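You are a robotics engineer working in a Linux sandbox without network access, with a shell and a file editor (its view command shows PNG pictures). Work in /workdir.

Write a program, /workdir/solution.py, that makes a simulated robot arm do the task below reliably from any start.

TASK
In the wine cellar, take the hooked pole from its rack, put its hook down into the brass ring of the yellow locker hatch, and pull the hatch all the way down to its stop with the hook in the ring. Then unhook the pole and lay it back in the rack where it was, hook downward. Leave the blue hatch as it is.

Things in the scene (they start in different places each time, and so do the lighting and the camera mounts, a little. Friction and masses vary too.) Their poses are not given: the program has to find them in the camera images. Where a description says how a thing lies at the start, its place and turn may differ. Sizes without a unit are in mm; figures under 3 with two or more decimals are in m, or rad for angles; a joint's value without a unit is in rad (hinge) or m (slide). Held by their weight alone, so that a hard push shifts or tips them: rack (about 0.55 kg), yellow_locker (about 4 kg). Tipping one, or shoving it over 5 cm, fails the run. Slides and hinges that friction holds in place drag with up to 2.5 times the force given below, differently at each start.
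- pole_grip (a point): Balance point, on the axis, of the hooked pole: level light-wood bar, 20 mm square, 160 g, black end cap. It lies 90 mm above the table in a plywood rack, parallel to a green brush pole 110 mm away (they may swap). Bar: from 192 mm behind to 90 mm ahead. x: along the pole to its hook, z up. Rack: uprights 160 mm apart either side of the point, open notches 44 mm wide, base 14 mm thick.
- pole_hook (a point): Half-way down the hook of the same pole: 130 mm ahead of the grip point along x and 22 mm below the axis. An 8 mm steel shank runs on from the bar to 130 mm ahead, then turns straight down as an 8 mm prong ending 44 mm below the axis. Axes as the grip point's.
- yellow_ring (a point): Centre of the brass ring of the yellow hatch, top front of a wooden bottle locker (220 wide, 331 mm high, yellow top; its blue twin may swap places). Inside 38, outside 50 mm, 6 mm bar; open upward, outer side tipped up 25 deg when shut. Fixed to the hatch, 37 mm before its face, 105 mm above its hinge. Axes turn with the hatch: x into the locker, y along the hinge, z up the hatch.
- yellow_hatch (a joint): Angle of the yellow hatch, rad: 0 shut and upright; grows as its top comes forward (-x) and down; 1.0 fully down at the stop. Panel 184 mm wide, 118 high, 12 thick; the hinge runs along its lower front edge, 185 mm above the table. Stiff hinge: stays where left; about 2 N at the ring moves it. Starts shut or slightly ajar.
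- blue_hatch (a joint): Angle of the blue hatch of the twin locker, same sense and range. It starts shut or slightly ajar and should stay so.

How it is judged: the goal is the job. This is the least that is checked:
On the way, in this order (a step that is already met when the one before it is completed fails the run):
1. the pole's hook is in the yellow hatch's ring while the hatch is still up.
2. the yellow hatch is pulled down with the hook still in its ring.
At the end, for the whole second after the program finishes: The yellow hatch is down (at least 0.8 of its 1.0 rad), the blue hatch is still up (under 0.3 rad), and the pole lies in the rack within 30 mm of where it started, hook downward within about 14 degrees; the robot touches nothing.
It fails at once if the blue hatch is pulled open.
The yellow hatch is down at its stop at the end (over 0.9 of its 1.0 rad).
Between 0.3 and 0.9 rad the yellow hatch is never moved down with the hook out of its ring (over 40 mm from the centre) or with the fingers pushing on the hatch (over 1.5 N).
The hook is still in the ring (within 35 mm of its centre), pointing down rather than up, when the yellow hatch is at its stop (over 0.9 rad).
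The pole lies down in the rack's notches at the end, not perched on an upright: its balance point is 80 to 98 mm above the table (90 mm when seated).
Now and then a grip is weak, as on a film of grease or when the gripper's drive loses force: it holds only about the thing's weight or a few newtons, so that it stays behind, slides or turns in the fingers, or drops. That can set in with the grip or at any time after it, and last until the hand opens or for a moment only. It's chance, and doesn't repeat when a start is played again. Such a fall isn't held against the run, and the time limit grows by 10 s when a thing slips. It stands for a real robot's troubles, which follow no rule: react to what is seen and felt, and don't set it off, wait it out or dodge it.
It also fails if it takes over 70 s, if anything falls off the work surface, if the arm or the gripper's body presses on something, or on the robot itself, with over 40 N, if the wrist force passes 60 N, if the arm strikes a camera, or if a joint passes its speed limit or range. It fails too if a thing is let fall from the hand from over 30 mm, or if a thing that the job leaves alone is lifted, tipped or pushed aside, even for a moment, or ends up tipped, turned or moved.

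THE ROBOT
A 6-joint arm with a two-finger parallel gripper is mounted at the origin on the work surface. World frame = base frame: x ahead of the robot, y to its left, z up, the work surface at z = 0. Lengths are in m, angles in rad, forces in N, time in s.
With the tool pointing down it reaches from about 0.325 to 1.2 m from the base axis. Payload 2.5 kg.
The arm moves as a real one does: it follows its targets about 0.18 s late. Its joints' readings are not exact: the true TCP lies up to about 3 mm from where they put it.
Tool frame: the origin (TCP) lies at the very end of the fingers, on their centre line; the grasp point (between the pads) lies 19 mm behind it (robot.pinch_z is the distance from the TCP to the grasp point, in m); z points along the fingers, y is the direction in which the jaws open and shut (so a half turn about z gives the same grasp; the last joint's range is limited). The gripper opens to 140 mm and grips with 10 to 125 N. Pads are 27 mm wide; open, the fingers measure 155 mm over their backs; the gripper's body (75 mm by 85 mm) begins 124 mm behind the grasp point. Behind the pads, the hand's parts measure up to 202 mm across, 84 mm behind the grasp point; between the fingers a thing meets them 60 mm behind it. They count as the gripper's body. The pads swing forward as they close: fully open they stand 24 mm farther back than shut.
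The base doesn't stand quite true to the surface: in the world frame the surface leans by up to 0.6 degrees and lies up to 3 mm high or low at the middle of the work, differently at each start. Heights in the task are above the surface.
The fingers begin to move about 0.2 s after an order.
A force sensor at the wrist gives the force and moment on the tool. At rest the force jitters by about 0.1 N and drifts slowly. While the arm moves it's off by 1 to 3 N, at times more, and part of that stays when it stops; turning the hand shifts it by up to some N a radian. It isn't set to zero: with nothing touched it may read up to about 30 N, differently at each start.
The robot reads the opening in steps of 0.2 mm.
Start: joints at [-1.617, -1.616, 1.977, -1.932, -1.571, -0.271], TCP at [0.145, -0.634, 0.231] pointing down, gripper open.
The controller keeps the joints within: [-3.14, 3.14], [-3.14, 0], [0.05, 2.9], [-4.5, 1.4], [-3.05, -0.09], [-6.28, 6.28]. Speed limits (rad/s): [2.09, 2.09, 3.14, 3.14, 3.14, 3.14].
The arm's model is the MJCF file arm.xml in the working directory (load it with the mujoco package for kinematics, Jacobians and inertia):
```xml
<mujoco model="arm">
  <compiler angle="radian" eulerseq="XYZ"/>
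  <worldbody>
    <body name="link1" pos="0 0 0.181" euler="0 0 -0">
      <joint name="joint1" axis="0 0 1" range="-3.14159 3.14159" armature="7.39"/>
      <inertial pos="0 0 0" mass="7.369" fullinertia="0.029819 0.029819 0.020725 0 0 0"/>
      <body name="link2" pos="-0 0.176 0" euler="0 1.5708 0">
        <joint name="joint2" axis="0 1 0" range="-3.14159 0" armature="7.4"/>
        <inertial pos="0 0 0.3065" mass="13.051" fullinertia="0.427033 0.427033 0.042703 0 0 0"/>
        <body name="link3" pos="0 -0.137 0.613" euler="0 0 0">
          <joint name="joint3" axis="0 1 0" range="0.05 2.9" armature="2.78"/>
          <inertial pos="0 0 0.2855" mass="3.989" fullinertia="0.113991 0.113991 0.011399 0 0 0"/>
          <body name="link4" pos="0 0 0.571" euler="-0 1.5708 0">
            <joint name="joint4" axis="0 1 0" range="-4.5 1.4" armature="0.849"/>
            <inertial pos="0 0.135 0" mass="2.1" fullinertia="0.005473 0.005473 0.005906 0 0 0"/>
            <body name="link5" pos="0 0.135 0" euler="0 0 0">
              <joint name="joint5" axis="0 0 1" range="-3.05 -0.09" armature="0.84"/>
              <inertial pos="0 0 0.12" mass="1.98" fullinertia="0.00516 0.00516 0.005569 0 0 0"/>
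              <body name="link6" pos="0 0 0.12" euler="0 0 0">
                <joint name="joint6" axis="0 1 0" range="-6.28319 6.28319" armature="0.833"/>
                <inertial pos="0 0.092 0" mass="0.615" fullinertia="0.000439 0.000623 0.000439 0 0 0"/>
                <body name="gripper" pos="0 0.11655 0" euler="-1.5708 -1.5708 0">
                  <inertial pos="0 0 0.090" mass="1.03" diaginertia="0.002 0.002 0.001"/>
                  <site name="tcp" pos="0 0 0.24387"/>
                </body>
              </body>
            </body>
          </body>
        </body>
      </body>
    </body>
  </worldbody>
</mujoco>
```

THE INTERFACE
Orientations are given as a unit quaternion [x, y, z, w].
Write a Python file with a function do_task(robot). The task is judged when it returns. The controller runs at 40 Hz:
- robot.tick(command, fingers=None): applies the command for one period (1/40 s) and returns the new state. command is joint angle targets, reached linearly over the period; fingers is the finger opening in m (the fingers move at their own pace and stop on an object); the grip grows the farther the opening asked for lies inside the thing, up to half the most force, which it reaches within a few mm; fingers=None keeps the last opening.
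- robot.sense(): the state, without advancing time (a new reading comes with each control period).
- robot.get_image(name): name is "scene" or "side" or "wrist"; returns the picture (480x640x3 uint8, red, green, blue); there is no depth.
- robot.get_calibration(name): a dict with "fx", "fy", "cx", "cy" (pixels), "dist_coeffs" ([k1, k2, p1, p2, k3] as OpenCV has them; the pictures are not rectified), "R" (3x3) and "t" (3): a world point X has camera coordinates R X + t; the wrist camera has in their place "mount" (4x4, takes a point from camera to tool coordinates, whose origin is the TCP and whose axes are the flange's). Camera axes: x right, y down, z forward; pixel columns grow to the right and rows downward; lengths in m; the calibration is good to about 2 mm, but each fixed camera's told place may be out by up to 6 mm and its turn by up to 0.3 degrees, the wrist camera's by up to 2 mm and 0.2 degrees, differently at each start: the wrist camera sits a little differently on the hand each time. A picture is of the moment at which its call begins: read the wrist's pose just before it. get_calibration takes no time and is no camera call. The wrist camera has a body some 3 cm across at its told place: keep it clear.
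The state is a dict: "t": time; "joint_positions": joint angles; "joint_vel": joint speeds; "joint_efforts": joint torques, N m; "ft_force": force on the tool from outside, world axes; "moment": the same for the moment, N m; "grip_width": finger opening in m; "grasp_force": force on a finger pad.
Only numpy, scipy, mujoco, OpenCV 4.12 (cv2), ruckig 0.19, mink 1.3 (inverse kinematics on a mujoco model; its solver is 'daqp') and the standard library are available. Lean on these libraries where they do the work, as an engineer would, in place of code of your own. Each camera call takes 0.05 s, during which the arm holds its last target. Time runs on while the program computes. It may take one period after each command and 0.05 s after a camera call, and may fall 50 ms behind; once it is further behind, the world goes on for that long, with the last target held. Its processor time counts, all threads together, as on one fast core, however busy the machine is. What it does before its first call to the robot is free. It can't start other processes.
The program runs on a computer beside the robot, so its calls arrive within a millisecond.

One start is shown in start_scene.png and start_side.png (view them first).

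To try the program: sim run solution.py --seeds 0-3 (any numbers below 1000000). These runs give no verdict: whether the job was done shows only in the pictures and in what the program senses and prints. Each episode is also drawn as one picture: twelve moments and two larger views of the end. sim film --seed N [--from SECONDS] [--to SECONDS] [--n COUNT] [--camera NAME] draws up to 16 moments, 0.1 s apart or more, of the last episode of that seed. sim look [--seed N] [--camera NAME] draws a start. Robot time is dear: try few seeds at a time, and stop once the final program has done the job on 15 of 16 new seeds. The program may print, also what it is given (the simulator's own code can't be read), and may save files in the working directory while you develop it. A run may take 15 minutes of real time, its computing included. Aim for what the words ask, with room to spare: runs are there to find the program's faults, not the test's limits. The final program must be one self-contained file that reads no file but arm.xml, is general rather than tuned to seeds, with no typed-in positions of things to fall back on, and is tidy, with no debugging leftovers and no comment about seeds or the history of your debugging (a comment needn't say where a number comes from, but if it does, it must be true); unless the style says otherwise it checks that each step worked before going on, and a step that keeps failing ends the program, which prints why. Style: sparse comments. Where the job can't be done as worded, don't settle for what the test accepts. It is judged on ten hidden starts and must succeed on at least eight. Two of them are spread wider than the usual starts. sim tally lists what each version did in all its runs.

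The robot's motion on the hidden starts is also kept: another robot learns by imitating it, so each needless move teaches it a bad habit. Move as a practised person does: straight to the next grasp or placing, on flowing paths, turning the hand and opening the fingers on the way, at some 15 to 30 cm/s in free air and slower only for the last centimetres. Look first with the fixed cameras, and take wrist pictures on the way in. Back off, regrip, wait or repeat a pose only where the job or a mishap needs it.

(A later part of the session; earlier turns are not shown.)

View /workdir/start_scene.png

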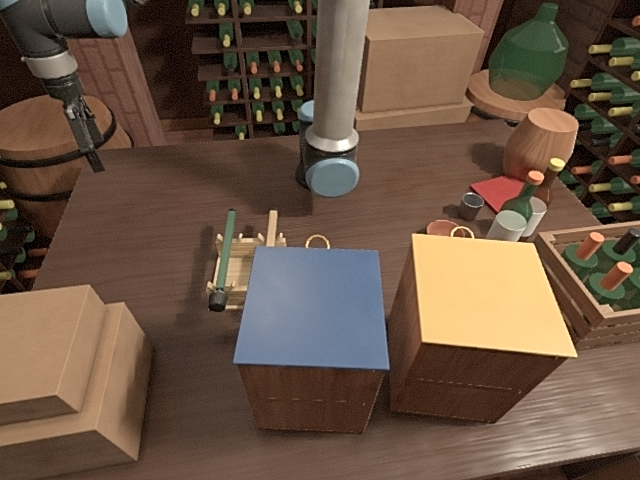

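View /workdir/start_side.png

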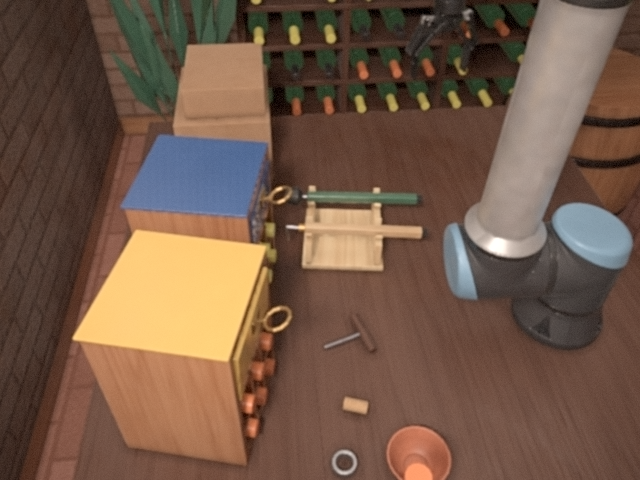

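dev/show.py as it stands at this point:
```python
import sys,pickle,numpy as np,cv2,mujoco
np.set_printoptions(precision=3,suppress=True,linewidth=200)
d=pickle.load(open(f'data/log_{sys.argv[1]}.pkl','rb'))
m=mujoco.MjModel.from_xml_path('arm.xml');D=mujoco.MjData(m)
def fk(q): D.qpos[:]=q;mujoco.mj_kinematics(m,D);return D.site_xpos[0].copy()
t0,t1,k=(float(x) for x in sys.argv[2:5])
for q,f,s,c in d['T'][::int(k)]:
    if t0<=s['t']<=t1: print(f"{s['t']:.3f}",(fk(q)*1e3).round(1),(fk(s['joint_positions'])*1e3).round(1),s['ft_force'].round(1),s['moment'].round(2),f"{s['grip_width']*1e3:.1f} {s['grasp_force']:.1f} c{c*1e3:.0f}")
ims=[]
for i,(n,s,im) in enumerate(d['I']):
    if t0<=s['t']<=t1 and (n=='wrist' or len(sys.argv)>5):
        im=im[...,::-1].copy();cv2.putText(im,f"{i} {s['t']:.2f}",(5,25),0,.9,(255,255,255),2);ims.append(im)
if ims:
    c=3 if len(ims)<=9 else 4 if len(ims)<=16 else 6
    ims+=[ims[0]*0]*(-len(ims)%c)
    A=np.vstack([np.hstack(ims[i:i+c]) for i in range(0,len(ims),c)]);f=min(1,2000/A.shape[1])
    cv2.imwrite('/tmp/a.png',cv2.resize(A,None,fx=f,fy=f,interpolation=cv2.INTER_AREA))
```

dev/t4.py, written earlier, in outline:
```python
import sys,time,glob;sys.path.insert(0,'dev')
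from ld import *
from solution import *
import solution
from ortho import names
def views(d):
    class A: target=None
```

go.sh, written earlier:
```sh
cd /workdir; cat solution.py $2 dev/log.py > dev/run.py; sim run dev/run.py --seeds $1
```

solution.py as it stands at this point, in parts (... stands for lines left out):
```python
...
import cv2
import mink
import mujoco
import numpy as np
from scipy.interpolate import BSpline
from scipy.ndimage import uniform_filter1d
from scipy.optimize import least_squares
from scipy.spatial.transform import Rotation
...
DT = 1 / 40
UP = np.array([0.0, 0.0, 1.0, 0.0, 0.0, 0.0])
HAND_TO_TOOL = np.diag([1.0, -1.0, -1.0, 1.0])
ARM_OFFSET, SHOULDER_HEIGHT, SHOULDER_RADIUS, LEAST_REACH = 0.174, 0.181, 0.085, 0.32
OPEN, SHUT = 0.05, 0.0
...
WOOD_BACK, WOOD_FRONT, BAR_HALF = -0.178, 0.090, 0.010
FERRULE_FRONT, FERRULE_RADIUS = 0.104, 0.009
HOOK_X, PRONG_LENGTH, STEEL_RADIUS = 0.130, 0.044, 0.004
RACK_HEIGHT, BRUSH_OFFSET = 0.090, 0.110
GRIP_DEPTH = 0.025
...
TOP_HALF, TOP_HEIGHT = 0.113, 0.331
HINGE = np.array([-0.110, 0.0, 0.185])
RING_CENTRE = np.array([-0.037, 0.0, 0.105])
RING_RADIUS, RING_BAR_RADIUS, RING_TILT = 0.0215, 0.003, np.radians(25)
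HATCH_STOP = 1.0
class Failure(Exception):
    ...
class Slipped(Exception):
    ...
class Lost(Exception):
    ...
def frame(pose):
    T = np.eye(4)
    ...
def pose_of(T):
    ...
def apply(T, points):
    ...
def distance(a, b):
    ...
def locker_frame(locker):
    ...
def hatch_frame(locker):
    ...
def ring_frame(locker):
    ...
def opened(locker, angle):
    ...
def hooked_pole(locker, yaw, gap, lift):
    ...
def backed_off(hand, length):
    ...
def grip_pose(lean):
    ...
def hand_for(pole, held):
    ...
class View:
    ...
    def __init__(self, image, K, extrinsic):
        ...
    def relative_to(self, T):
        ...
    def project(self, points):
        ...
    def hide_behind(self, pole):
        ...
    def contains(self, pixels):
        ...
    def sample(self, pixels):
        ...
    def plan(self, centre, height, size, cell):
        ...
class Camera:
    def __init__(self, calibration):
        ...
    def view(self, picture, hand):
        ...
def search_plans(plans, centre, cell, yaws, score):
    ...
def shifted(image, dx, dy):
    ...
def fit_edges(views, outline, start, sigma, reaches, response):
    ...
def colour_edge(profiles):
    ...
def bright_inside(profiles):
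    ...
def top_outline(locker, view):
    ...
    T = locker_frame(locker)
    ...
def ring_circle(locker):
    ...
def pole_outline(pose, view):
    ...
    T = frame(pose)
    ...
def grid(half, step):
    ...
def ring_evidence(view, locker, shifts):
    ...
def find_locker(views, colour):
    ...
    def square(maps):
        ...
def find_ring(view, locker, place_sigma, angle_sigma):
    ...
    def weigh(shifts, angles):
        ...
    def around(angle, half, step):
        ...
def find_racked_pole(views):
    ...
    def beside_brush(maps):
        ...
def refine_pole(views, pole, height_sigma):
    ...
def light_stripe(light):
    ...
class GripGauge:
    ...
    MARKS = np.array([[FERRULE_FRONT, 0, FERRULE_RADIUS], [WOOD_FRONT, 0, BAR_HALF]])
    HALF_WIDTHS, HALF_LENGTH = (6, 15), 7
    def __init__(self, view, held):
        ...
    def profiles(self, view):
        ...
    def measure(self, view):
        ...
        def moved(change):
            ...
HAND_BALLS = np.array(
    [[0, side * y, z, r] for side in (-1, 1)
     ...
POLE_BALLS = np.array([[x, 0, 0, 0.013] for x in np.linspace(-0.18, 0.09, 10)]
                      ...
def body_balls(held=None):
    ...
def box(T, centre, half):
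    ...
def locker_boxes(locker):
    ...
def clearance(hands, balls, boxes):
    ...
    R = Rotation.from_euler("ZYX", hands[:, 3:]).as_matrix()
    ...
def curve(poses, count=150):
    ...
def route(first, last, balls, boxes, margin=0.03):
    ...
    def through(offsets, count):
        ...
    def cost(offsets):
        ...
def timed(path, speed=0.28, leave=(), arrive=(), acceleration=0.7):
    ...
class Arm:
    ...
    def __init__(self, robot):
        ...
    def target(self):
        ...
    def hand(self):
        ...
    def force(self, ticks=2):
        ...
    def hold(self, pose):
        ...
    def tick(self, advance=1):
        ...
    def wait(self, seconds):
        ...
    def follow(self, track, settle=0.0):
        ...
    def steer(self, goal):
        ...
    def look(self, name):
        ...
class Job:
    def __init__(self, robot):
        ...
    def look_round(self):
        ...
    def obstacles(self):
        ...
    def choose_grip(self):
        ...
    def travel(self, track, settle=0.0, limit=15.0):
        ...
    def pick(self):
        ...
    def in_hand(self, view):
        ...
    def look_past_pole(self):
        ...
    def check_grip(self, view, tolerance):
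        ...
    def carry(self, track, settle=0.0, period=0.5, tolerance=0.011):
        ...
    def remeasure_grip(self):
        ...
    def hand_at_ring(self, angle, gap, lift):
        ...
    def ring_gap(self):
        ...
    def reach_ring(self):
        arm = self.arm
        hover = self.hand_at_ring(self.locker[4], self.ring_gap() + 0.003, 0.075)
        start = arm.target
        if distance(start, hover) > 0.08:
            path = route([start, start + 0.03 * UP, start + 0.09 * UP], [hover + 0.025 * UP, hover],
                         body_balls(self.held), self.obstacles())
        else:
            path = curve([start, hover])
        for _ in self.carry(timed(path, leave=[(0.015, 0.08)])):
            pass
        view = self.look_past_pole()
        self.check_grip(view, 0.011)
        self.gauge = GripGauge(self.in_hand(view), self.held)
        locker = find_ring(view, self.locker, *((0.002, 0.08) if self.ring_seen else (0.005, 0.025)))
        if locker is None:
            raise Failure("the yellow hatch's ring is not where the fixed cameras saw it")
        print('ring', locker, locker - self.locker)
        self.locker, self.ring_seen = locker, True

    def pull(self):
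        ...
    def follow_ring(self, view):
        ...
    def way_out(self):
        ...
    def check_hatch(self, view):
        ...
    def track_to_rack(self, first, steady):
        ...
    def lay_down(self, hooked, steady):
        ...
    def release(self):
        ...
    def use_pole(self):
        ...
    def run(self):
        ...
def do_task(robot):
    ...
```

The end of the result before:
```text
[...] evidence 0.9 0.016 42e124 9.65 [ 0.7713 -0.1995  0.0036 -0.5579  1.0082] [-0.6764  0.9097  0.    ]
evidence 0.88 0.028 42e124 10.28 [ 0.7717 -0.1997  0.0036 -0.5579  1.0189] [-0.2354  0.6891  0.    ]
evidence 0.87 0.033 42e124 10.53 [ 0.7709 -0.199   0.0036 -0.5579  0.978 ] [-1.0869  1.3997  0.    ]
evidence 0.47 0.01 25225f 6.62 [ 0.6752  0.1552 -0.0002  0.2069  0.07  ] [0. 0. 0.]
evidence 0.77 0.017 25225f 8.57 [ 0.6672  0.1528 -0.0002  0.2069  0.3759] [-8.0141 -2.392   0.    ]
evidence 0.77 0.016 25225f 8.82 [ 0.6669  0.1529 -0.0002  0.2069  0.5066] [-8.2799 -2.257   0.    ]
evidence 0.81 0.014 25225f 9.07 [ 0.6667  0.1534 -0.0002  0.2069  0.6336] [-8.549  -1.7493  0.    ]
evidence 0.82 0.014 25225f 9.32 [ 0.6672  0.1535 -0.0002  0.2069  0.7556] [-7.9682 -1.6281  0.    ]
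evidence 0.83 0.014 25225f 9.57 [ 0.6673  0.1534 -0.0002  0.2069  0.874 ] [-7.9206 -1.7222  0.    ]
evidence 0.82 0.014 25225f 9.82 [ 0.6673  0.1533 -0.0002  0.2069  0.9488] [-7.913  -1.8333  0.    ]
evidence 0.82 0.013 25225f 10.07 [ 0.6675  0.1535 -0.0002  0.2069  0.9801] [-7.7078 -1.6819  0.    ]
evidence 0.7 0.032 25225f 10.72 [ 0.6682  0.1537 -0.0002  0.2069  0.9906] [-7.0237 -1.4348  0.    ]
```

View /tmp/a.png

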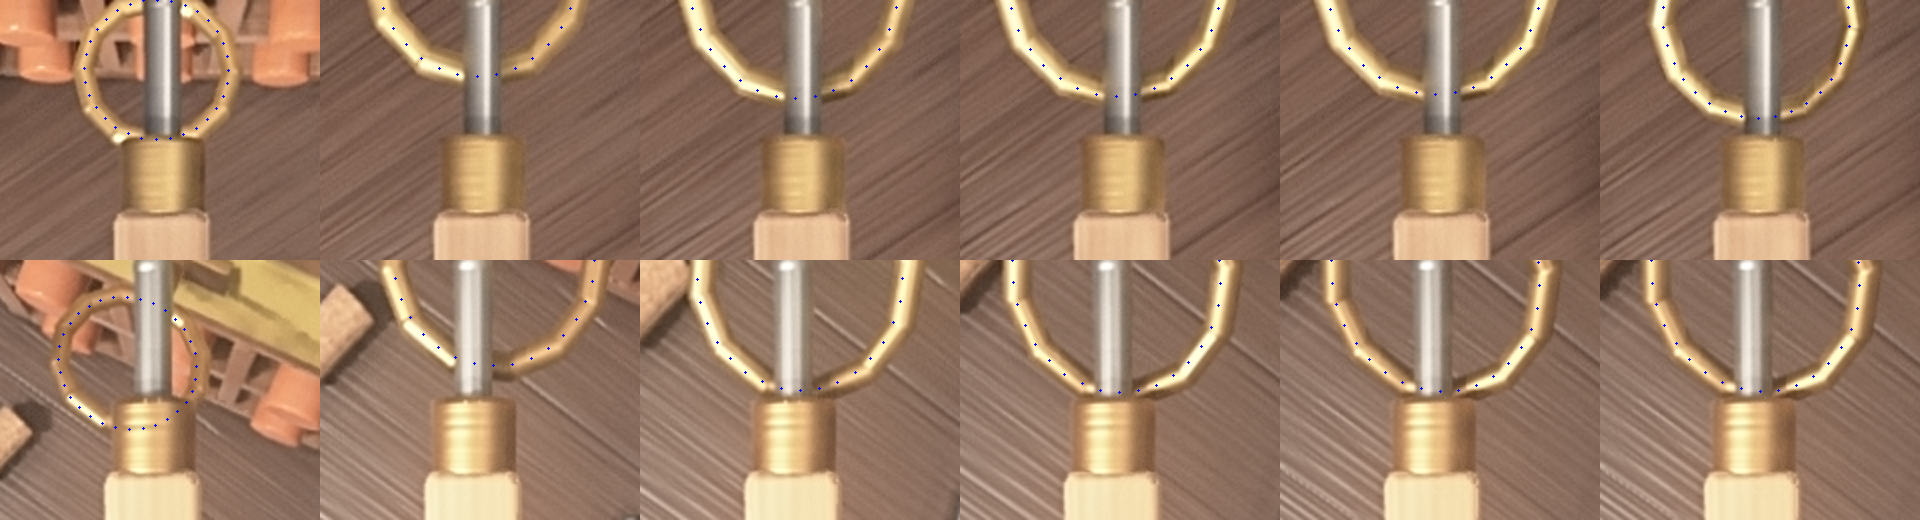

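```bash
cd /workdir; sed -i 's/else (0.005, 0.025)/else (0.005, 0.01)/' solution.py; sed -i "s/^        print(f\"  {self.arm.state\['t'\]:.2f}\".*/        if held is None or abs(held[0] - self.held[0]) > 0.001 or abs(held[4] - self.held[4]) > 0.03 or self.gauge.q < 1.5 or self.arm.state['grasp_force'] < 50: print(f\"  {self.arm.state['t']:.2f}\", None if held is None else ((held - self.held)[[0, 4]] * [1e3, 130]).round(1), round(self.gauge.q, 2), round(self.arm.state['grasp_force']), end=';')/" solution.py; for s in 10-11 4-5 6-7; do bash dev/go.sh $s; done
```

```text
seed 10: ran (15.23 s, 0.16 s of it while the program computed)
  peaks (forces smoothed over 0.04 s; joint_speed as a share of its limit): {'wrist_N': 10.87, 'joint_speed': 0.3}
  printed:
    refine [-0.0026 -0.0047  0.0016 -0.011   0.      0.    ] 0.9214285714285714 10 7
    refine [ 0.0001 -0.0001  0.0003  0.0007  0.      0.    ] 0.8821428571428571 0 7
    held [-0.0002  0.0032  0.0245 -0.      0.0002  0.    ] [-0.0001  0.      0.0245 -0.      0.0002  0.    ] 0.018128 61.84998393058777
    evidence 0.82 ring [ 0.804  -0.0535  0.0024  0.0379  0.15  ] [-0.0036 -0.0058  0.      0.      0.    ]
    evidence 0.62 shift [ 0.3717 -0.253 ]
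    evidence 0.74 shift [-0.7136  0.2427]
    evidence 0.84 shift [-1.0617 -0.0063]
    evidence 0.86 shift [-0.5534  0.1718]
    evidence 0.78 shift [-0.0715 -0.0462]
    stop 1.0213541751619766 6.289443597284779 1.655281202042398
    evidence 0.9 hatch [ 0.8019 -0.0531  0.0024  0.0379  0.9893] [ 0.802  -0.0534  0.0024  0.0379  1.0214]
    refine [-0.0003  0.0001  0.     -0.0031  0.      0.    ] 0.7357142857142858 0 7
    log 21054c
seed 11: ran (15.65 s, 0.15 s of it while the program computed)
  peaks (forces smoothed over 0.04 s; joint_speed as a share of its limit): {'wrist_N': 7.59, 'joint_speed': 0.4}
  printed:
    refine [-0.0042  0.0017 -0.0037 -0.0145  0.      0.    ] 0.6785714285714286 10 10
    refine [-0.0003 -0.0003 -0.      0.0054  0.      0.    ] 0.6857142857142857 0 6
    held [-0.0003 -0.0007  0.0247 -0.      0.1506  0.    ] [-0.0003  0.      0.0247 -0.      0.1506  0.    ] 0.018334 61.62863373756409
    evidence 0.42 ring [ 0.6495 -0.1747  0.0031  0.1227  0.09  ] [-0.0066 -0.0031  0.      0.      0.    ]
    evidence 0.62 shift [ 0.7842 -0.2795]
    evidence 0.66 shift [2.7485 0.3998]
    evidence 0.72 shift [2.6667 0.3923]
    evidence 0.84 shift [ 0.0282 -0.0442]
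    evidence 0.75 hatch [ 0.6524 -0.1753  0.0031  0.1227  1.0471] [ 0.6558 -0.1742  0.0031  0.1227  1.0779]
    refine [0.0007 0.0013 0.     0.0004 0.     0.    ] 0.7 0 8
    log d404d8
seed 10 drawn, picture: /workdir/pics/film_22_10.png
seed 11 drawn, picture: /workdir/pics/film_22_11.png
2 run
seed 4: ran (15.92 s, 0.17 s of it while the program computed)
  peaks (forces smoothed over 0.04 s; joint_speed as a share of its limit): {'wrist_N': 11.14, 'joint_speed': 0.36}
  printed:
    refine [ 0.0037 -0.0005  0.0036 -0.0497  0.      0.    ] 0.7857142857142857 10 9
    refine [0.     0.0001 0.0002 0.     0.     0.    ] 0.7285714285714285 0 8
    held [ 0.0002  0.0011  0.0245 -0.      0.0002  0.    ] [-0.0001  0.      0.0245 -0.      0.0002  0.    ] 0.018128 61.90274119377136
    evidence 0.57 ring [ 0.8238 -0.0209  0.0034 -0.196   0.075 ] [-0.0001  0.0004  0.      0.      0.    ]
    evidence 0.55 shift [ 0.5301 -0.8836]
    evidence 0.6 shift [-0.7849  0.3757]
    evidence 0.67 shift [-0.1373  0.1931]
    evidence 0.69 shift [-0.3497  0.0726]
      10.19 [ 0.1 -5.2] 1.7 62;stop 1.0177653628907577 6.945344991396661 2.5879210318767663
    evidence 0.85 hatch [ 0.8218 -0.0211  0.0034 -0.196   0.9765] [ 0.8231 -0.0212  0.0034 -0.196   1.0178]
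    refine [-0.0003  0.0003  0.     -0.0022  0.      0.    ] 0.6714285714285714 0 8
    log d52b83
seed 5: ran (18.16 s, 0.08 s of it while the program computed)
  peaks (forces smoothed over 0.04 s; joint_speed as a share of its limit): {'wrist_N': 10.75, 'joint_speed': 0.4}
  printed:
    refine [ 0.0017 -0.0057 -0.0025 -0.061   0.      0.    ] 0.8785714285714286 10 6
    refine [-0.0008  0.0003 -0.0012 -0.0002  0.      0.    ] 0.85 0 7
    held [-0.0003  0.0007  0.0245 -0.      0.0005  0.    ] [-0.0003  0.      0.0245 -0.      0.0005  0.    ] 0.018128 61.72388434410095
    evidence 0.83 ring [0.7386 0.3117 0.005  0.0099 0.15  ] [ 0.0003  0.0032  0.      0.     -0.    ]
    evidence 0.54 shift [ 1.2574 -0.114 ]
    evidence 0.59 shift [0.6414 0.3162]
    evidence 0.74 shift [-0.2445  0.0971]
    evidence 0.76 shift [-0.6857  0.1971]
    evidence 0.87 shift [-0.594   0.1944]
    stop 1.0391136889823087 7.626762277122049 2.288719716340467
    evidence 0.82 hatch [0.7382 0.3126 0.005  0.0099 0.989 ] [0.739  0.3124 0.005  0.0099 1.0391]
    refine [ 0.0003  0.001   0.     -0.0023  0.      0.    ] 0.7571428571428571 0 7
    log 86249a
seed 4 drawn, picture: /workdir/pics/film_24_4.png
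seed 5 drawn, picture: /workdir/pics/film_24_5.png
2 run
seed 6: ran (15.07 s, 0.25 s of it while the program computed)
  peaks (forces smoothed over 0.04 s; joint_speed as a share of its limit): {'wrist_N': 8.38, 'joint_speed': 0.24}
  printed:
    refine [ 0.0038  0.0015  0.0057 -0.0099  0.      0.    ] 0.95 10 7
    refine [ 0.0003 -0.0007  0.0008 -0.0049  0.      0.    ] 0.6857142857142857 0 8
    held [-0.      0.001   0.0246 -0.      0.0003  0.    ] [-0.0002  0.      0.0246 -0.      0.0003  0.    ] 0.017922 61.637853384017944
    evidence 0.41 ring [ 0.7835 -0.1199  0.0044 -0.0257  0.03  ] [-0.0018 -0.0032  0.      0.     -0.    ]
    evidence 0.63 shift [-1.1705  0.0205]
    evidence 0.66 shift [-0.3182  0.088 ]
    evidence 0.67 shift [-0.293   0.0982]
    evidence 0.71 shift [-0.2066  0.0902]
    stop 1.0034320256520743 7.055737450723466 2.5657924642062406
    evidence 0.86 hatch [ 0.7809 -0.1195  0.0044 -0.0257  0.9756] [ 0.7815 -0.1196  0.0044 -0.0257  1.0034]
    refine [-0.0002  0.0001  0.      0.0033  0.      0.    ] 0.7428571428571429 0 8
    log 8f7ec0
seed 7: ran (17.73 s, 0.31 s of it while the program computed)
  peaks (forces smoothed over 0.04 s; joint_speed as a share of its limit): {'wrist_N': 9.75, 'joint_speed': 0.3}
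  printed:
    refine [ 0.0043 -0.0022  0.0012  0.0146  0.      0.    ] 0.8857142857142857 10 9
    refine [0.0001 0.     0.0002 0.0002 0.     0.    ] 0.7642857142857142 0 8
    held [ 0.0001  0.0018  0.0246 -0.      0.0002  0.    ] [-0.0001  0.      0.0246 -0.      0.0002  0.    ] 0.018128 61.759443283081055
    evidence 0.91 ring [0.7926 0.235  0.0054 0.2184 0.105 ] [ 0.0028 -0.0012  0.      0.      0.    ]
    evidence 0.8 shift [-1.7088 -0.4038]
    evidence 0.82 shift [-1.3519  0.0277]
    evidence 0.91 shift [-0.6028 -0.2009]
    evidence 0.89 shift [-0.5771 -0.0696]
    stop 1.0253769570154772 8.457064060054966 2.875971989844678
    evidence 0.74 hatch [0.7878 0.2345 0.0054 0.2184 0.9823] [0.7883 0.2344 0.0054 0.2184 1.0254]
    refine [-0.      0.      0.      0.0032  0.      0.    ] 0.6428571428571429 0 8
    log 42e3a7
seed 6 drawn, picture: /workdir/pics/film_26_6.png
seed 7 drawn, picture: /workdir/pics/film_26_7.png
2 run
```

View /workdir/pics/film_22_11.png

```bash
cd /workdir; python dev/show.py d404d8 6 14.5 3 | cut -c1-130; sim tally
```

View /tmp/a.png

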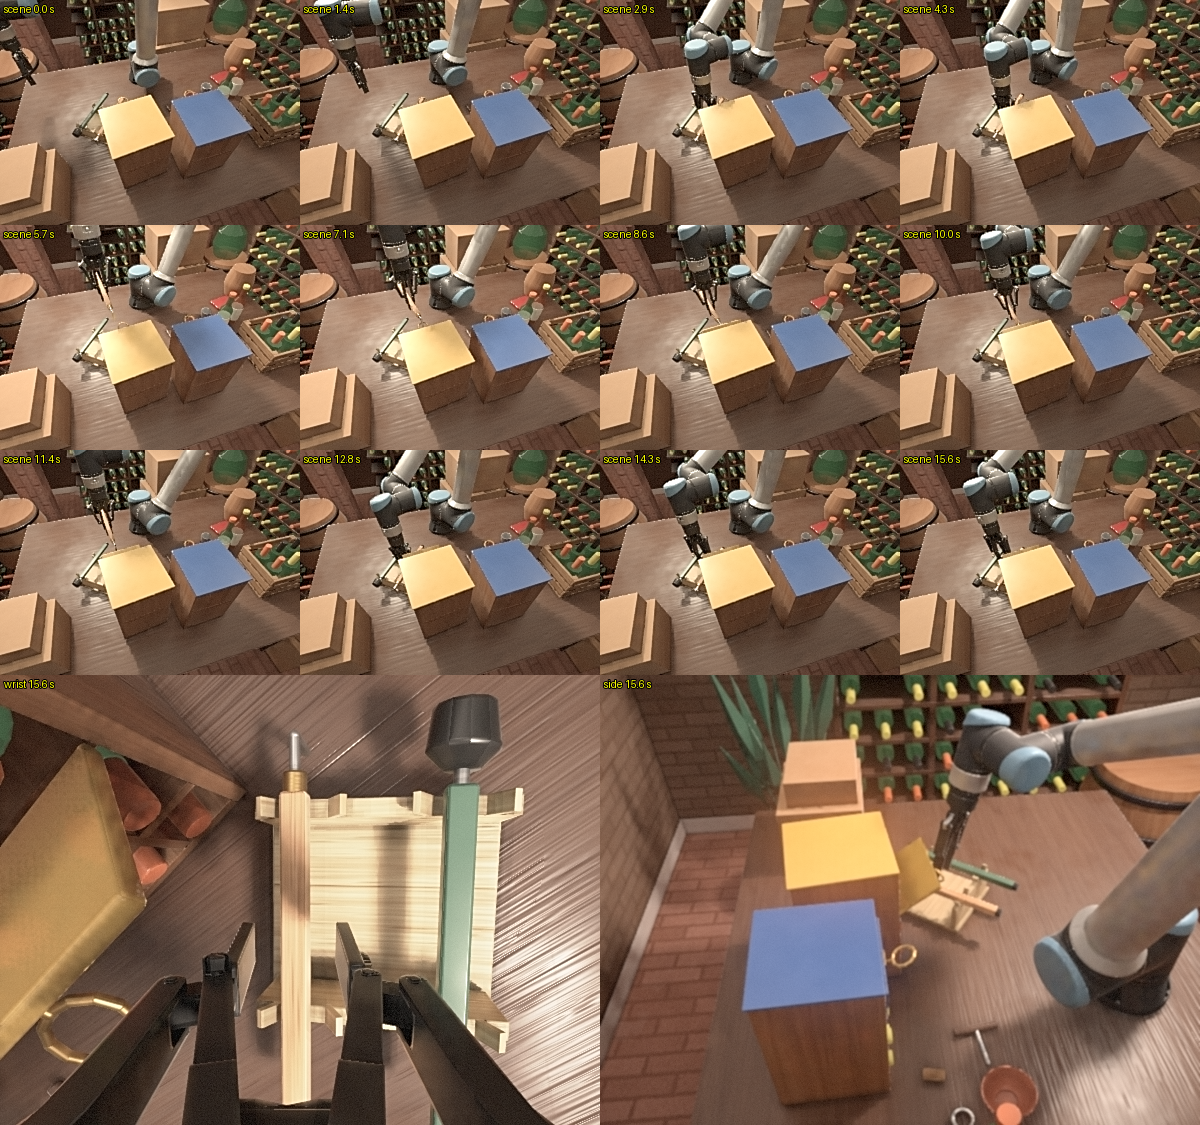

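```text
6.025 [ 379.7 -217.7  354.2] [ 380.1 -219.7  356.8] [-5.8  4.8 -6.5] [-0.09  0.43  0.07] 18.3 60.8 c28
6.100 [ 379.2 -217.9  352.8] [ 379.9 -218.6  355.5] [-6.1  4.7 -5.9] [-0.11  0.41  0.07] 18.3 60.8 c1
6.175 [ 376.9 -218.7  346.6] [ 379.5 -218.3  354.2] [-5.9  4.9 -5.6] [-0.1   0.37  0.07] 18.3 60.8 c0
6.300 [ 373.2 -220.   334.6] [ 377.9 -218.5  349.5] [-5.7  4.5 -5.2] [-0.12  0.35  0.07] 18.3 60.8 c0
6.375 [ 371.  -220.8  324.4] [ 376.1 -219.2  343.6] [-6.2  4.2 -5.4] [-0.13  0.38  0.07] 18.3 60.8 c0
6.500 [ 370.2 -221.1  307.1] [ 372.9 -220.3  329.7] [-6.8  4.8 -6.1] [-0.14  0.44  0.07] 18.3 60.8 c0
6.575 [ 370.1 -221.1  298. ] [ 371.7 -220.8  320.4] [-5.9  4.5 -6.1] [-0.16  0.44  0.07] 18.3 60.8 c0
6.650 [ 368.9 -221.3  290.6] [ 370.9 -221.   310.9] [-5.8  5.1 -6.4] [-0.14  0.42  0.07] 18.3 60.8 c0
6.775 [ 364.4 -221.8  287.6] [ 369.4 -221.1  298.1] [-5.2  4.7 -6.9] [-0.15  0.37  0.06] 18.3 60.8 c0
6.850 [ 360.  -222.4  287.1] [ 367.4 -221.3  293.3] [-5.5  5.  -6.9] [-0.14  0.37  0.07] 18.3 60.8 c0
6.975 [ 353.4 -223.2  284. ] [ 362.  -222.   288.7] [-5.5  4.5 -6.2] [-0.14  0.44  0.07] 18.3 60.8 c11
7.050 [ 350.  -223.6  281.1] [ 358.5 -222.5  286.7] [-5.9  4.9 -5.7] [-0.14  0.41  0.07] 18.3 60.8 c0
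7.125 [ 346.9 -224.   277.9] [ 355.  -223.1  284.5] [-3.7  4.2 -5.5] [-0.34 -0.53 -0.14] 18.3 60.9 c1
7.250 [ 342.  -224.6  272.2] [ 349.4 -223.8  279.7] [-3.   4.5 -5.5] [-0.23 -0.5  -0.1 ] 18.3 60.9 c0
7.325 [ 339.2 -225.   268.8] [ 346.3 -224.1  276.7] [-3.6  4.1 -5.9] [-0.25 -0.49 -0.1 ] 18.3 60.9 c0
7.400 [ 335.5 -225.4  264. ] [ 343.3 -224.5  273.4] [-3.4  4.4 -5.6] [-0.24 -0.5  -0.09] 18.3 60.9 c0
7.525 [ 332.  -225.8  259.1] [ 338.6 -225.1  267.6] [-3.5  4.1 -5.9] [-0.25 -0.49 -0.09] 18.3 60.9 c0
7.600 [ 329.5 -226.2  255.4] [ 335.9 -225.4  264.1] [-3.4  3.9 -5.8] [-0.24 -0.48 -0.1 ] 18.3 60.9 c1
7.725 [ 325.5 -226.6  249.1] [ 331.4 -226.   257.9] [-3.5  4.  -6.1] [-0.26 -0.45 -0.1 ] 18.3 60.9 c16
7.800 [ 323.2 -226.9  245.3] [ 329.  -226.3  254.3] [-3.   3.9 -5.5] [-0.25 -0.49 -0.11] 18.3 60.9 c0
7.875 [ 321.1 -227.2  241.3] [ 326.6 -226.6  250.5] [-3.5  4.1 -5.5] [-0.26 -0.49 -0.1 ] 18.3 60.9 c0
8.000 [ 318.1 -227.6  234.5] [ 322.9 -227.   243.9] [-3.5  4.3 -5.2] [-0.24 -0.49 -0.1 ] 18.3 60.9 c0
8.075 [ 316.6 -227.9  230.3] [ 320.9 -227.3  240. ] [-3.6  4.1 -5.6] [-0.25 -0.49 -0.1 ] 18.3 60.9 c0
8.150 [ 314.9 -228.3  224.7] [ 319.1 -227.6  236. ] [-2.7  4.3 -5.7] [-0.23 -0.48 -0.1 ] 18.3 60.9 c1
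8.275 [ 313.6 -228.5  219. ] [ 316.6 -228.   229. ] [-3.   3.3 -5.1] [-0.23 -0.49 -0.1 ] 18.3 60.9 c0
8.350 [ 312.9 -228.6  214.8] [ 315.3 -228.2  224.9] [-6.2  4.1 -4.2] [-0.09  0.17  0.07] 18.3 61.1 c0
8.475 [ 311.9 -228.6  207.7] [ 313.6 -228.5  217.7] [-6.   4.6 -4.7] [-0.08  0.22  0.08] 18.3 61.1 c16
8.550 [ 311.4 -228.7  203.4] [ 312.9 -228.6  213.6] [-6.2  4.3 -4.2] [-0.08  0.21  0.08] 18.3 61.1 c0
8.625 [ 311.2 -228.7  199. ] [ 312.3 -228.7  209.3] [-6.4  4.5 -4.1] [-0.08  0.24  0.08] 18.3 61.1 c0
8.750 [ 310.9 -228.7  192.5] [ 311.6 -228.7  202. ] [-6.6  4.5 -4.5] [-0.06  0.25  0.1 ] 18.3 61.1 c0
8.825 [ 310.7 -228.7  190.7] [ 311.3 -228.7  198.1] [-6.2  4.2 -4.6] [-0.08  0.27  0.09] 18.3 61.1 c1
8.900 [ 310.4 -228.8  189.2] [ 311.  -228.7  194.8] [-6.   4.4 -4.7] [-0.07  0.27  0.09] 18.3 61.1 c1
9.025 [ 310.2 -228.8  187.7] [ 310.7 -228.7  191.2] [-6.3  4.  -4.7] [-0.07  0.28  0.09] 18.3 61.0 c0
9.100 [ 310.1 -228.8  186.6] [ 310.5 -228.8  189.7] [-6.1  4.1 -4.7] [-0.06  0.28  0.08] 18.3 61.0 c2
9.225 [ 309.9 -228.9  184.8] [ 310.2 -228.8  187.5] [-6.   4.2 -4.4] [-0.07  0.29  0.1 ] 18.3 61.0 c8
9.300 [ 309.8 -228.9  183.6] [ 310.1 -228.8  186.3] [-6.   4.6 -4.5] [-0.07  0.28  0.09] 18.3 61.0 c0
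9.375 [ 309.7 -228.9  182.5] [ 310.  -228.9  185.2] [-6.2  4.8 -4.6] [-0.06  0.29  0.11] 18.3 61.0 c0
9.500 [ 309.5 -228.9  180.7] [ 309.8 -228.9  183.3] [-6.   4.6 -5. ] [-0.07  0.29  0.1 ] 18.3 61.0 c0
9.575 [ 309.4 -228.9  179.5] [ 309.7 -228.9  182.2] [-6.2  4.5 -4.8] [-0.08  0.29  0.11] 18.3 61.0 c3
9.650 [ 309.3 -228.9  178. ] [ 309.6 -228.9  181.1] [-5.8  4.8 -4.6] [-0.07  0.29  0.11] 18.3 61.0 c0
9.775 [ 309.3 -229.   176.5] [ 309.4 -228.9  179.2] [-6.1  5.  -4.5] [-0.07  0.28  0.1 ] 18.3 61.0 c2
9.850 [ 309.2 -229.   175.6] [ 309.4 -228.9  178.1] [-6.2  4.8 -4.3] [-0.07  0.28  0.1 ] 18.3 61.0 c0
9.975 [ 309.2 -229.   174.8] [ 309.2 -228.9  176.4] [-6.5  4.8 -4.6] [-0.07  0.29  0.09] 18.3 61.0 c12
10.050 [ 309.2 -229.   174.8] [ 309.2 -228.9  175.7] [-6.5  4.8 -4.7] [-0.08  0.29  0.1 ] 18.3 61.0 c0
10.125 [ 309.2 -229.   174.8] [ 309.2 -228.9  175.3] [-6.5  5.1 -3.8] [-0.    0.21  0.12] 18.3 61.0 c0
10.200 [ 309.2 -229.   174.8] [ 309.2 -229.   175.1] [-6.5  5.1 -3.2] [0.09 0.17 0.16] 18.3 61.1 c0
10.275 [ 309.3 -228.9  175.8] [ 309.2 -229.   175. ] [-6.4  5.  -3.1] [0.07 0.17 0.15] 18.3 61.1 c1
10.350 [ 309.7 -228.9  179.1] [ 309.3 -228.9  175.4] [-6.1  4.9 -4.6] [-0.05  0.29  0.1 ] 18.3 61.1 c0
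10.425 [ 310.4 -228.8  185.9] [ 309.4 -228.8  176.7] [-5.9  4.9 -6.7] [-0.15  0.45  0.07] 18.3 61.0 c0
10.500 [ 311.1 -228.7  194.7] [ 309.7 -228.6  180.1] [-5.4  4.9 -7. ] [-0.15  0.45  0.07] 18.3 61.0 c0
10.575 [ 311.6 -228.7  203.7] [ 310.2 -228.6  185.8] [-5.8  4.3 -7. ] [-0.15  0.44  0.07] 18.3 61.0 c1
10.650 [ 311.8 -228.6  212.7] [ 310.8 -228.7  193. ] [-6.1  4.7 -6.2] [-0.14  0.41  0.06] 18.3 61.0 c0
10.725 [ 311.9 -228.6  222.2] [ 311.2 -228.7  201.1] [-5.8  4.2 -6.9] [-0.14  0.41  0.07] 18.3 61.0 c0
10.850 [ 311.9 -228.6  242.3] [ 311.7 -228.8  216.5] [-6.   4.1 -7. ] [-0.15  0.42  0.07] 18.3 61.0 c1
10.925 [ 311.8 -228.7  252.1] [ 311.8 -228.7  226.8] [-6.   4.4 -6.2] [-0.14  0.42  0.07] 18.3 61.0 c0
11.000 [ 311.4 -229.2  257.7] [ 311.8 -228.9  237.4] [-5.6  5.  -5.6] [-0.13  0.39  0.07] 18.3 61.0 c0
11.075 [ 309.9 -231.   258.5] [ 311.7 -229.2  246.2] [-5.6  4.4 -4.8] [-0.1   0.37  0.08] 18.3 61.0 c0
11.200 [ 307.1 -234.3  251.7] [ 310.6 -230.4  254.1] [-5.6  4.7 -4.9] [-0.09  0.36  0.08] 18.3 61.0 c1
11.275 [ 304.4 -237.5  242.1] [ 309.3 -232.1  253.7] [-5.   4.4 -4.9] [-0.09  0.36  0.08] 18.3 61.0 c0
11.400 [ 302.6 -244.5  220.9] [ 305.9 -236.3  244.4] [-6.4  4.7 -5.4] [-0.07  0.42  0.08] 18.3 61.0 c0
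11.475 [ 306.  -249.1  209.2] [ 304.6 -239.8  235.1] [-6.4  5.1 -5.7] [-0.14  0.49  0.07] 18.3 61.0 c0
11.550 [ 313.3 -253.8  198.7] [ 305.1 -243.8  224.4] [-7.   4.7 -6.6] [-0.17  0.56  0.07] 18.3 61.0 c0
11.625 [ 324.8 -258.8  189.2] [ 308.3 -248.2  213.6] [-6.7  4.5 -5.8] [-0.19  0.6   0.07] 18.3 61.0 c0
11.700 [ 338.9 -264.1  180.2] [ 314.8 -253.   203.3] [-6.1  4.1 -6.9] [-0.2   0.62  0.06] 18.3 61.0 c0
11.775 [ 353.4 -269.5  171.2] [ 324.4 -258.   193.6] [-5.8  4.8 -5.8] [-0.22  0.58  0.06] 18.3 60.9 c0
11.850 [ 372.7 -276.6  159.3] [ 336.1 -263.3  184.3] [-7.4  4.1 -5.6] [-0.21  0.62  0.06] 18.3 60.9 c0
11.975 [ 391.5 -283.5  147.2] [ 358.3 -272.1  169.1] [-6.5  5.3 -6.1] [-0.23  0.58  0.04] 18.3 60.9 c1
12.050 [ 403.3 -287.5  138.3] [ 372.  -277.3  160.1] [-6.7  4.2 -5.9] [-0.27  0.55  0.01] 18.3 60.9 c2
12.125 [ 411.9 -290.   129.8] [ 385.2 -282.1  151. ] [-4.9  4.2 -4.9] [-0.3   0.53 -0.01] 18.3 60.9 c0
12.200 [ 416.9 -290.9  121.9] [ 396.6 -285.8  142. ] [-5.4  3.5 -6.3] [-0.3   0.53 -0.03] 18.3 60.9 c1
12.275 [ 419.7 -290.5  113.1] [ 405.5 -288.3  133.4] [-5.7  3.4 -6. ] [-0.29  0.55 -0.02] 18.3 60.9 c0
12.350 [ 422.5 -289.6  102.3] [ 412.  -289.6  124.7] [-5.9  3.4 -5.4] [-0.27  0.59 -0.02] 18.3 60.9 c1
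12.475 [ 426.  -288.5   88. ] [ 419.3 -289.8  108.7] [-6.3  3.9 -6.8] [-0.24  0.67  0.  ] 18.3 60.9 c12
12.550 [ 427.5 -288.    82.1] [ 422.2 -289.3   99.9] [-6.8  3.5 -6. ] [-0.24  0.67  0.  ] 18.3 60.9 c0
12.625 [ 429.  -287.5   76.3] [ 424.6 -288.8   92.1] [-6.5  3.8 -6.5] [-0.23  0.68  0.01] 18.3 60.9 c1
12.700 [ 430.2 -287.2   71.6] [ 426.5 -288.2   85.2] [-6.   3.6 -6.8] [-0.22  0.69  0.  ] 18.3 60.9 c0
12.775 [ 430.7 -287.    69.3] [ 428.  -287.7   79.3] [-6.2  3.9 -6.7] [-0.23  0.68  0.01] 18.3 60.9 c1
12.850 [ 431.  -286.9   68.1] [ 429.2 -287.3   74.7] [-6.2  4.3 -6.7] [-0.23  0.69  0.  ] 18.3 60.9 c2
12.925 [ 431.3 -286.8   67. ] [ 430.  -287.    71.6] [-6.5  4.3 -6.6] [-0.22  0.69  0.01] 18.3 60.9 c1
13.050 [ 431.6 -286.7   65.8] [ 430.8 -286.8   68.4] [-6.   4.  -6.3] [-0.23  0.69  0.01] 18.3 60.9 c0
13.125 [ 431.7 -286.7   65.5] [ 431.1 -286.7   67.2] [-6.3  4.3 -6.1] [-0.23  0.69  0.01] 18.3 60.9 c0
13.200 [ 431.7 -286.7   65.5] [ 431.3 -286.6   66.4] [-6.3  4.2 -6.2] [-0.23  0.68  0.01] 18.3 60.9 c0
13.275 [ 431.7 -286.7   65.5] [ 431.5 -286.6   65.9] [-6.4  4.1 -6.1] [-0.23  0.69  0.  ] 18.3 60.9 c2
13.350 [ 431.7 -286.7   65.5] [ 431.5 -286.6   65.6] [-6.4  4.2 -6.3] [-0.22  0.69  0.01] 18.3 60.9 c0
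13.425 [ 431.7 -286.7   65.5] [ 431.6 -286.6   65.6] [-6.3  4.2 -4.8] [-0.19  0.58  0.01] 34.4 0.0 c0
13.500 [ 431.5 -286.7   66.1] [ 431.6 -286.7   65.6] [-6.3  4.2 -4.7] [-0.19  0.56  0.01] 49.4 0.0 c0
13.575 [ 430.7 -287.    69.3] [ 431.5 -286.7   65.8] [-6.4  4.1 -5.2] [-0.18  0.58  0.01] 50.1 0.0 c0
13.650 [ 429.  -287.5   76.3] [ 431.2 -286.7   67.2] [-6.2  3.9 -5.5] [-0.18  0.58  0.  ] 50.1 0.0 c1
13.725 [ 426.3 -288.4   87.1] [ 430.2 -286.9   70.6] [-6.2  4.  -5.7] [-0.18  0.59  0.01] 50.1 0.0 c0
13.800 [ 422.8 -289.5  100.7] [ 428.6 -287.5   77. ] [-6.6  4.6 -5.3] [-0.18  0.58  0.  ] 50.1 0.0 c0
13.875 [ 419.3 -290.6  114.6] [ 426.3 -288.4   86.4] [-5.2  4.3 -5.6] [-0.18  0.58  0.01] 50.1 0.0 c1
13.950 [ 416.5 -291.5  125.9] [ 423.6 -289.5   97.9] [-5.9  4.  -5.1] [-0.19  0.58  0.01] 50.1 0.0 c0
14.025 [ 414.6 -292.1  133.5] [ 420.8 -290.7  109.6] [-6.3  4.6 -4. ] [-0.19  0.57  0.01] 50.1 0.0 c0
14.100 [ 413.7 -292.4  137.2] [ 418.3 -291.6  119.9] [-7.2  4.2 -3.8] [-0.19  0.57  0.  ] 50.1 0.0 c1
14.175 [ 413.5 -292.5  138. ] [ 416.4 -292.2  127.7] [-6.6  3.8 -4. ] [-0.19  0.57  0.01] 50.1 0.0 c0
14.250 [ 413.5 -292.5  138. ] [ 415.1 -292.5  132.6] [-6.3  4.3 -3.9] [-0.18  0.58  0.01] 50.1 0.0 c0
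version 1, dev/cap.py: 7 runs, on seeds 0-3,7,10-11; peak wrist force 0 N, highest fall 0 mm, largest shift of a thing to be left alone 0 mm
version 2, dev/run.py: 1 runs, on seeds 3; peak wrist force 59 N, highest fall 0 mm, largest shift of a thing to be left alone 1 mm
version 3, dev/run.py: 2 runs, on seeds 0-1; peak wrist force 11 N, highest fall 6 mm, largest shift of a thing to be left alone 4 mm
version 4, dev/run.py: 2 runs, on seeds 0-1; peak wrist force 11 N, highest fall 0 mm, largest shift of a thing to be left alone 3 mm
version 5, dev/run.py: 6 runs, on seeds 4-7,10-11; peak wrist force 11 N, highest fall 0 mm, largest shift of a thing to be left alone 4 mm
The program as it stands hasn't run.
```

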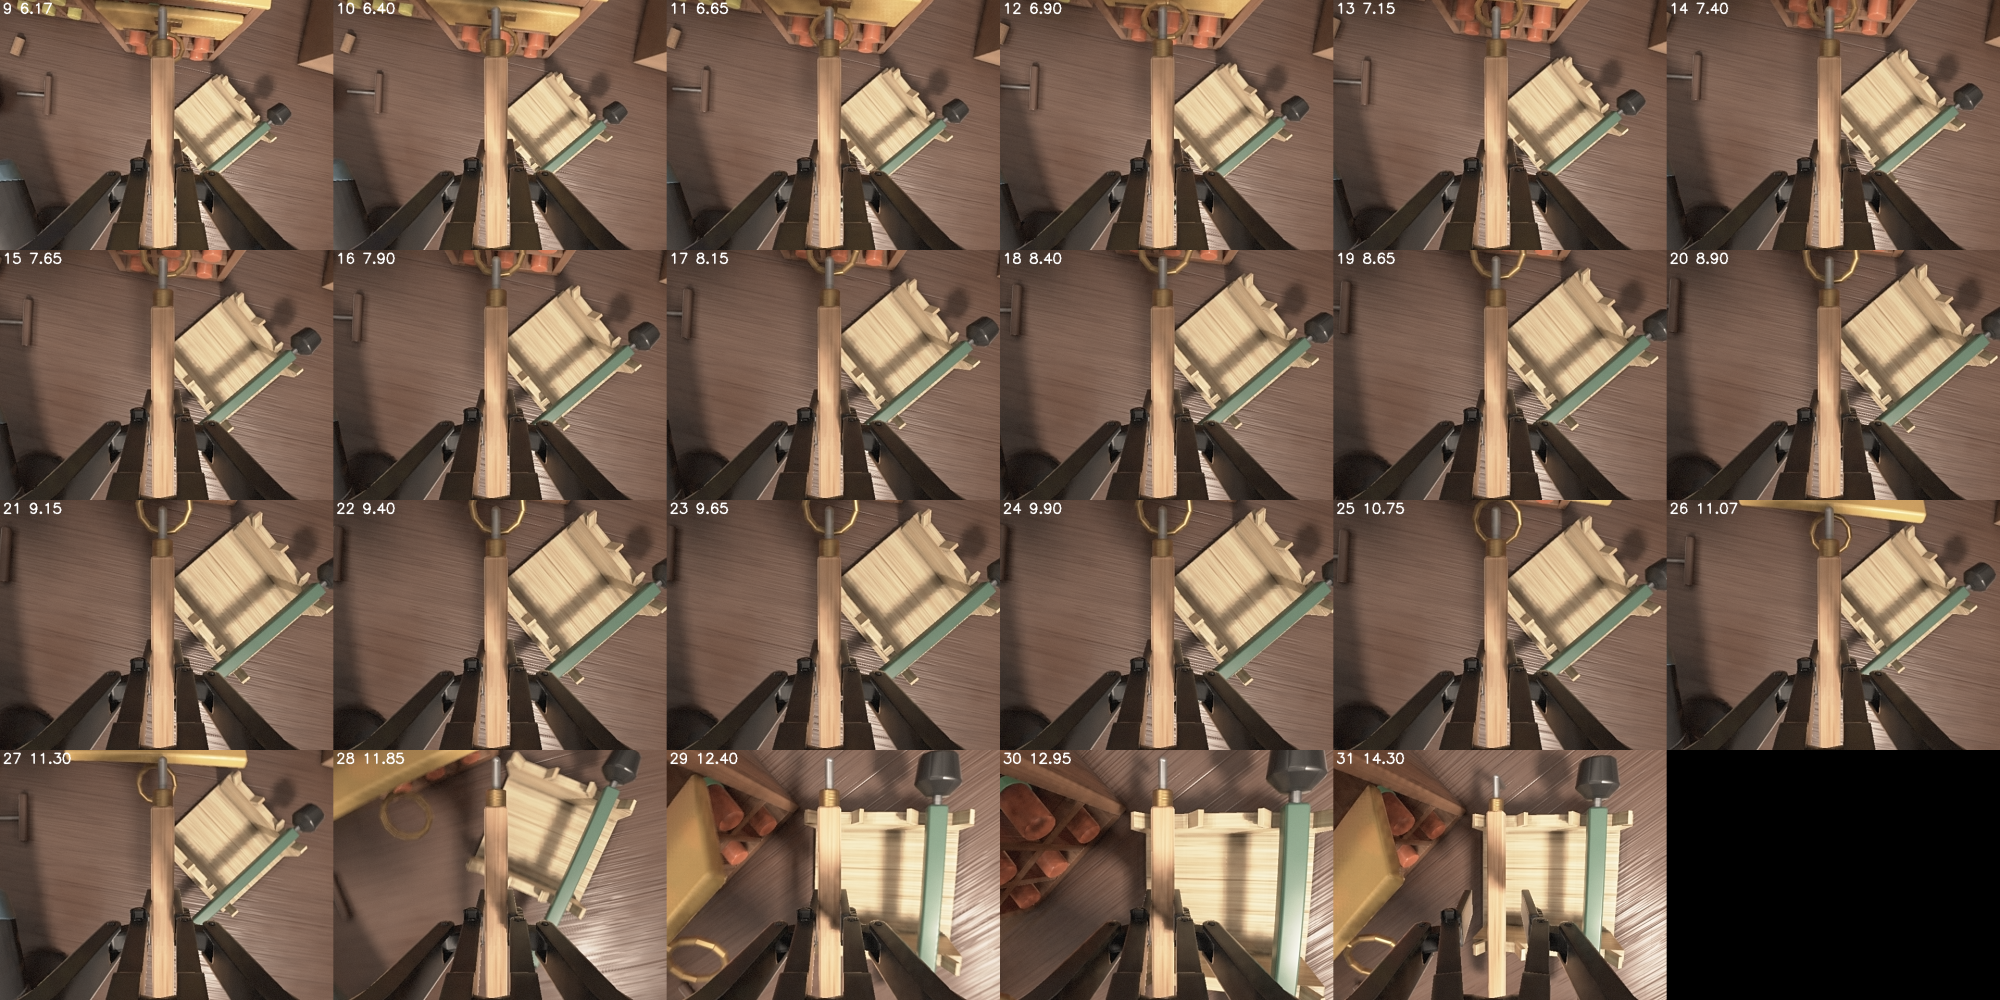

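```bash
cd /workdir; cat > dev/t11.py <<'E'
import sys;sys.path.insert(0,'dev')
from t4 import *
r=[]
for h in sys.argv[1:]:
    d=pickle.load(open(f'data/log_{h}.pkl','rb'));V=views(d);p=find_racked_pole(V[:2]);T=frame(p)
    X,Y=np.meshgrid(np.arange(-.12,.18,.0006),np.arange(.16,-.16,-.0006))
    a,b=(v.sample(v.project(apply(T,np.dstack([X,Y,0*X+.005])))).mean(2) for v in (V[3],V[-1]))
    r.append(np.dstack([a,b,b]))
cv2.imwrite('/tmp/a.png',np.vstack([np.hstack(r[:4]),np.hstack(r[4:])]))
E
python dev/t11.py 42e124 25225f 21054c d404d8 d52b83 86249a 8f7ec0 42e3a7
python - <<'E'
import pickle,cv2,numpy as np
d=pickle.load(open('data/log_be6b25.pkl','rb'));I=d['I']
cv2.imwrite('/tmp/b.png',cv2.resize(np.hstack([np.dstack([I[a][2].mean(2),I[b][2].mean(2),I[b][2].mean(2)]) for a,b in((0,-2),(1,-1))]),None,fx=1.5,fy=1.5))
E
```

View /tmp/a.png

```text
[ WARN:0@4.191] global loadsave.cpp:1063 imwrite_ Unsupported depth image for selected encoder is fallbacked to CV_8U.
[ WARN:0@0.770] global loadsave.cpp:1063 imwrite_ Unsupported depth image for selected encoder is fallbacked to CV_8U.
```

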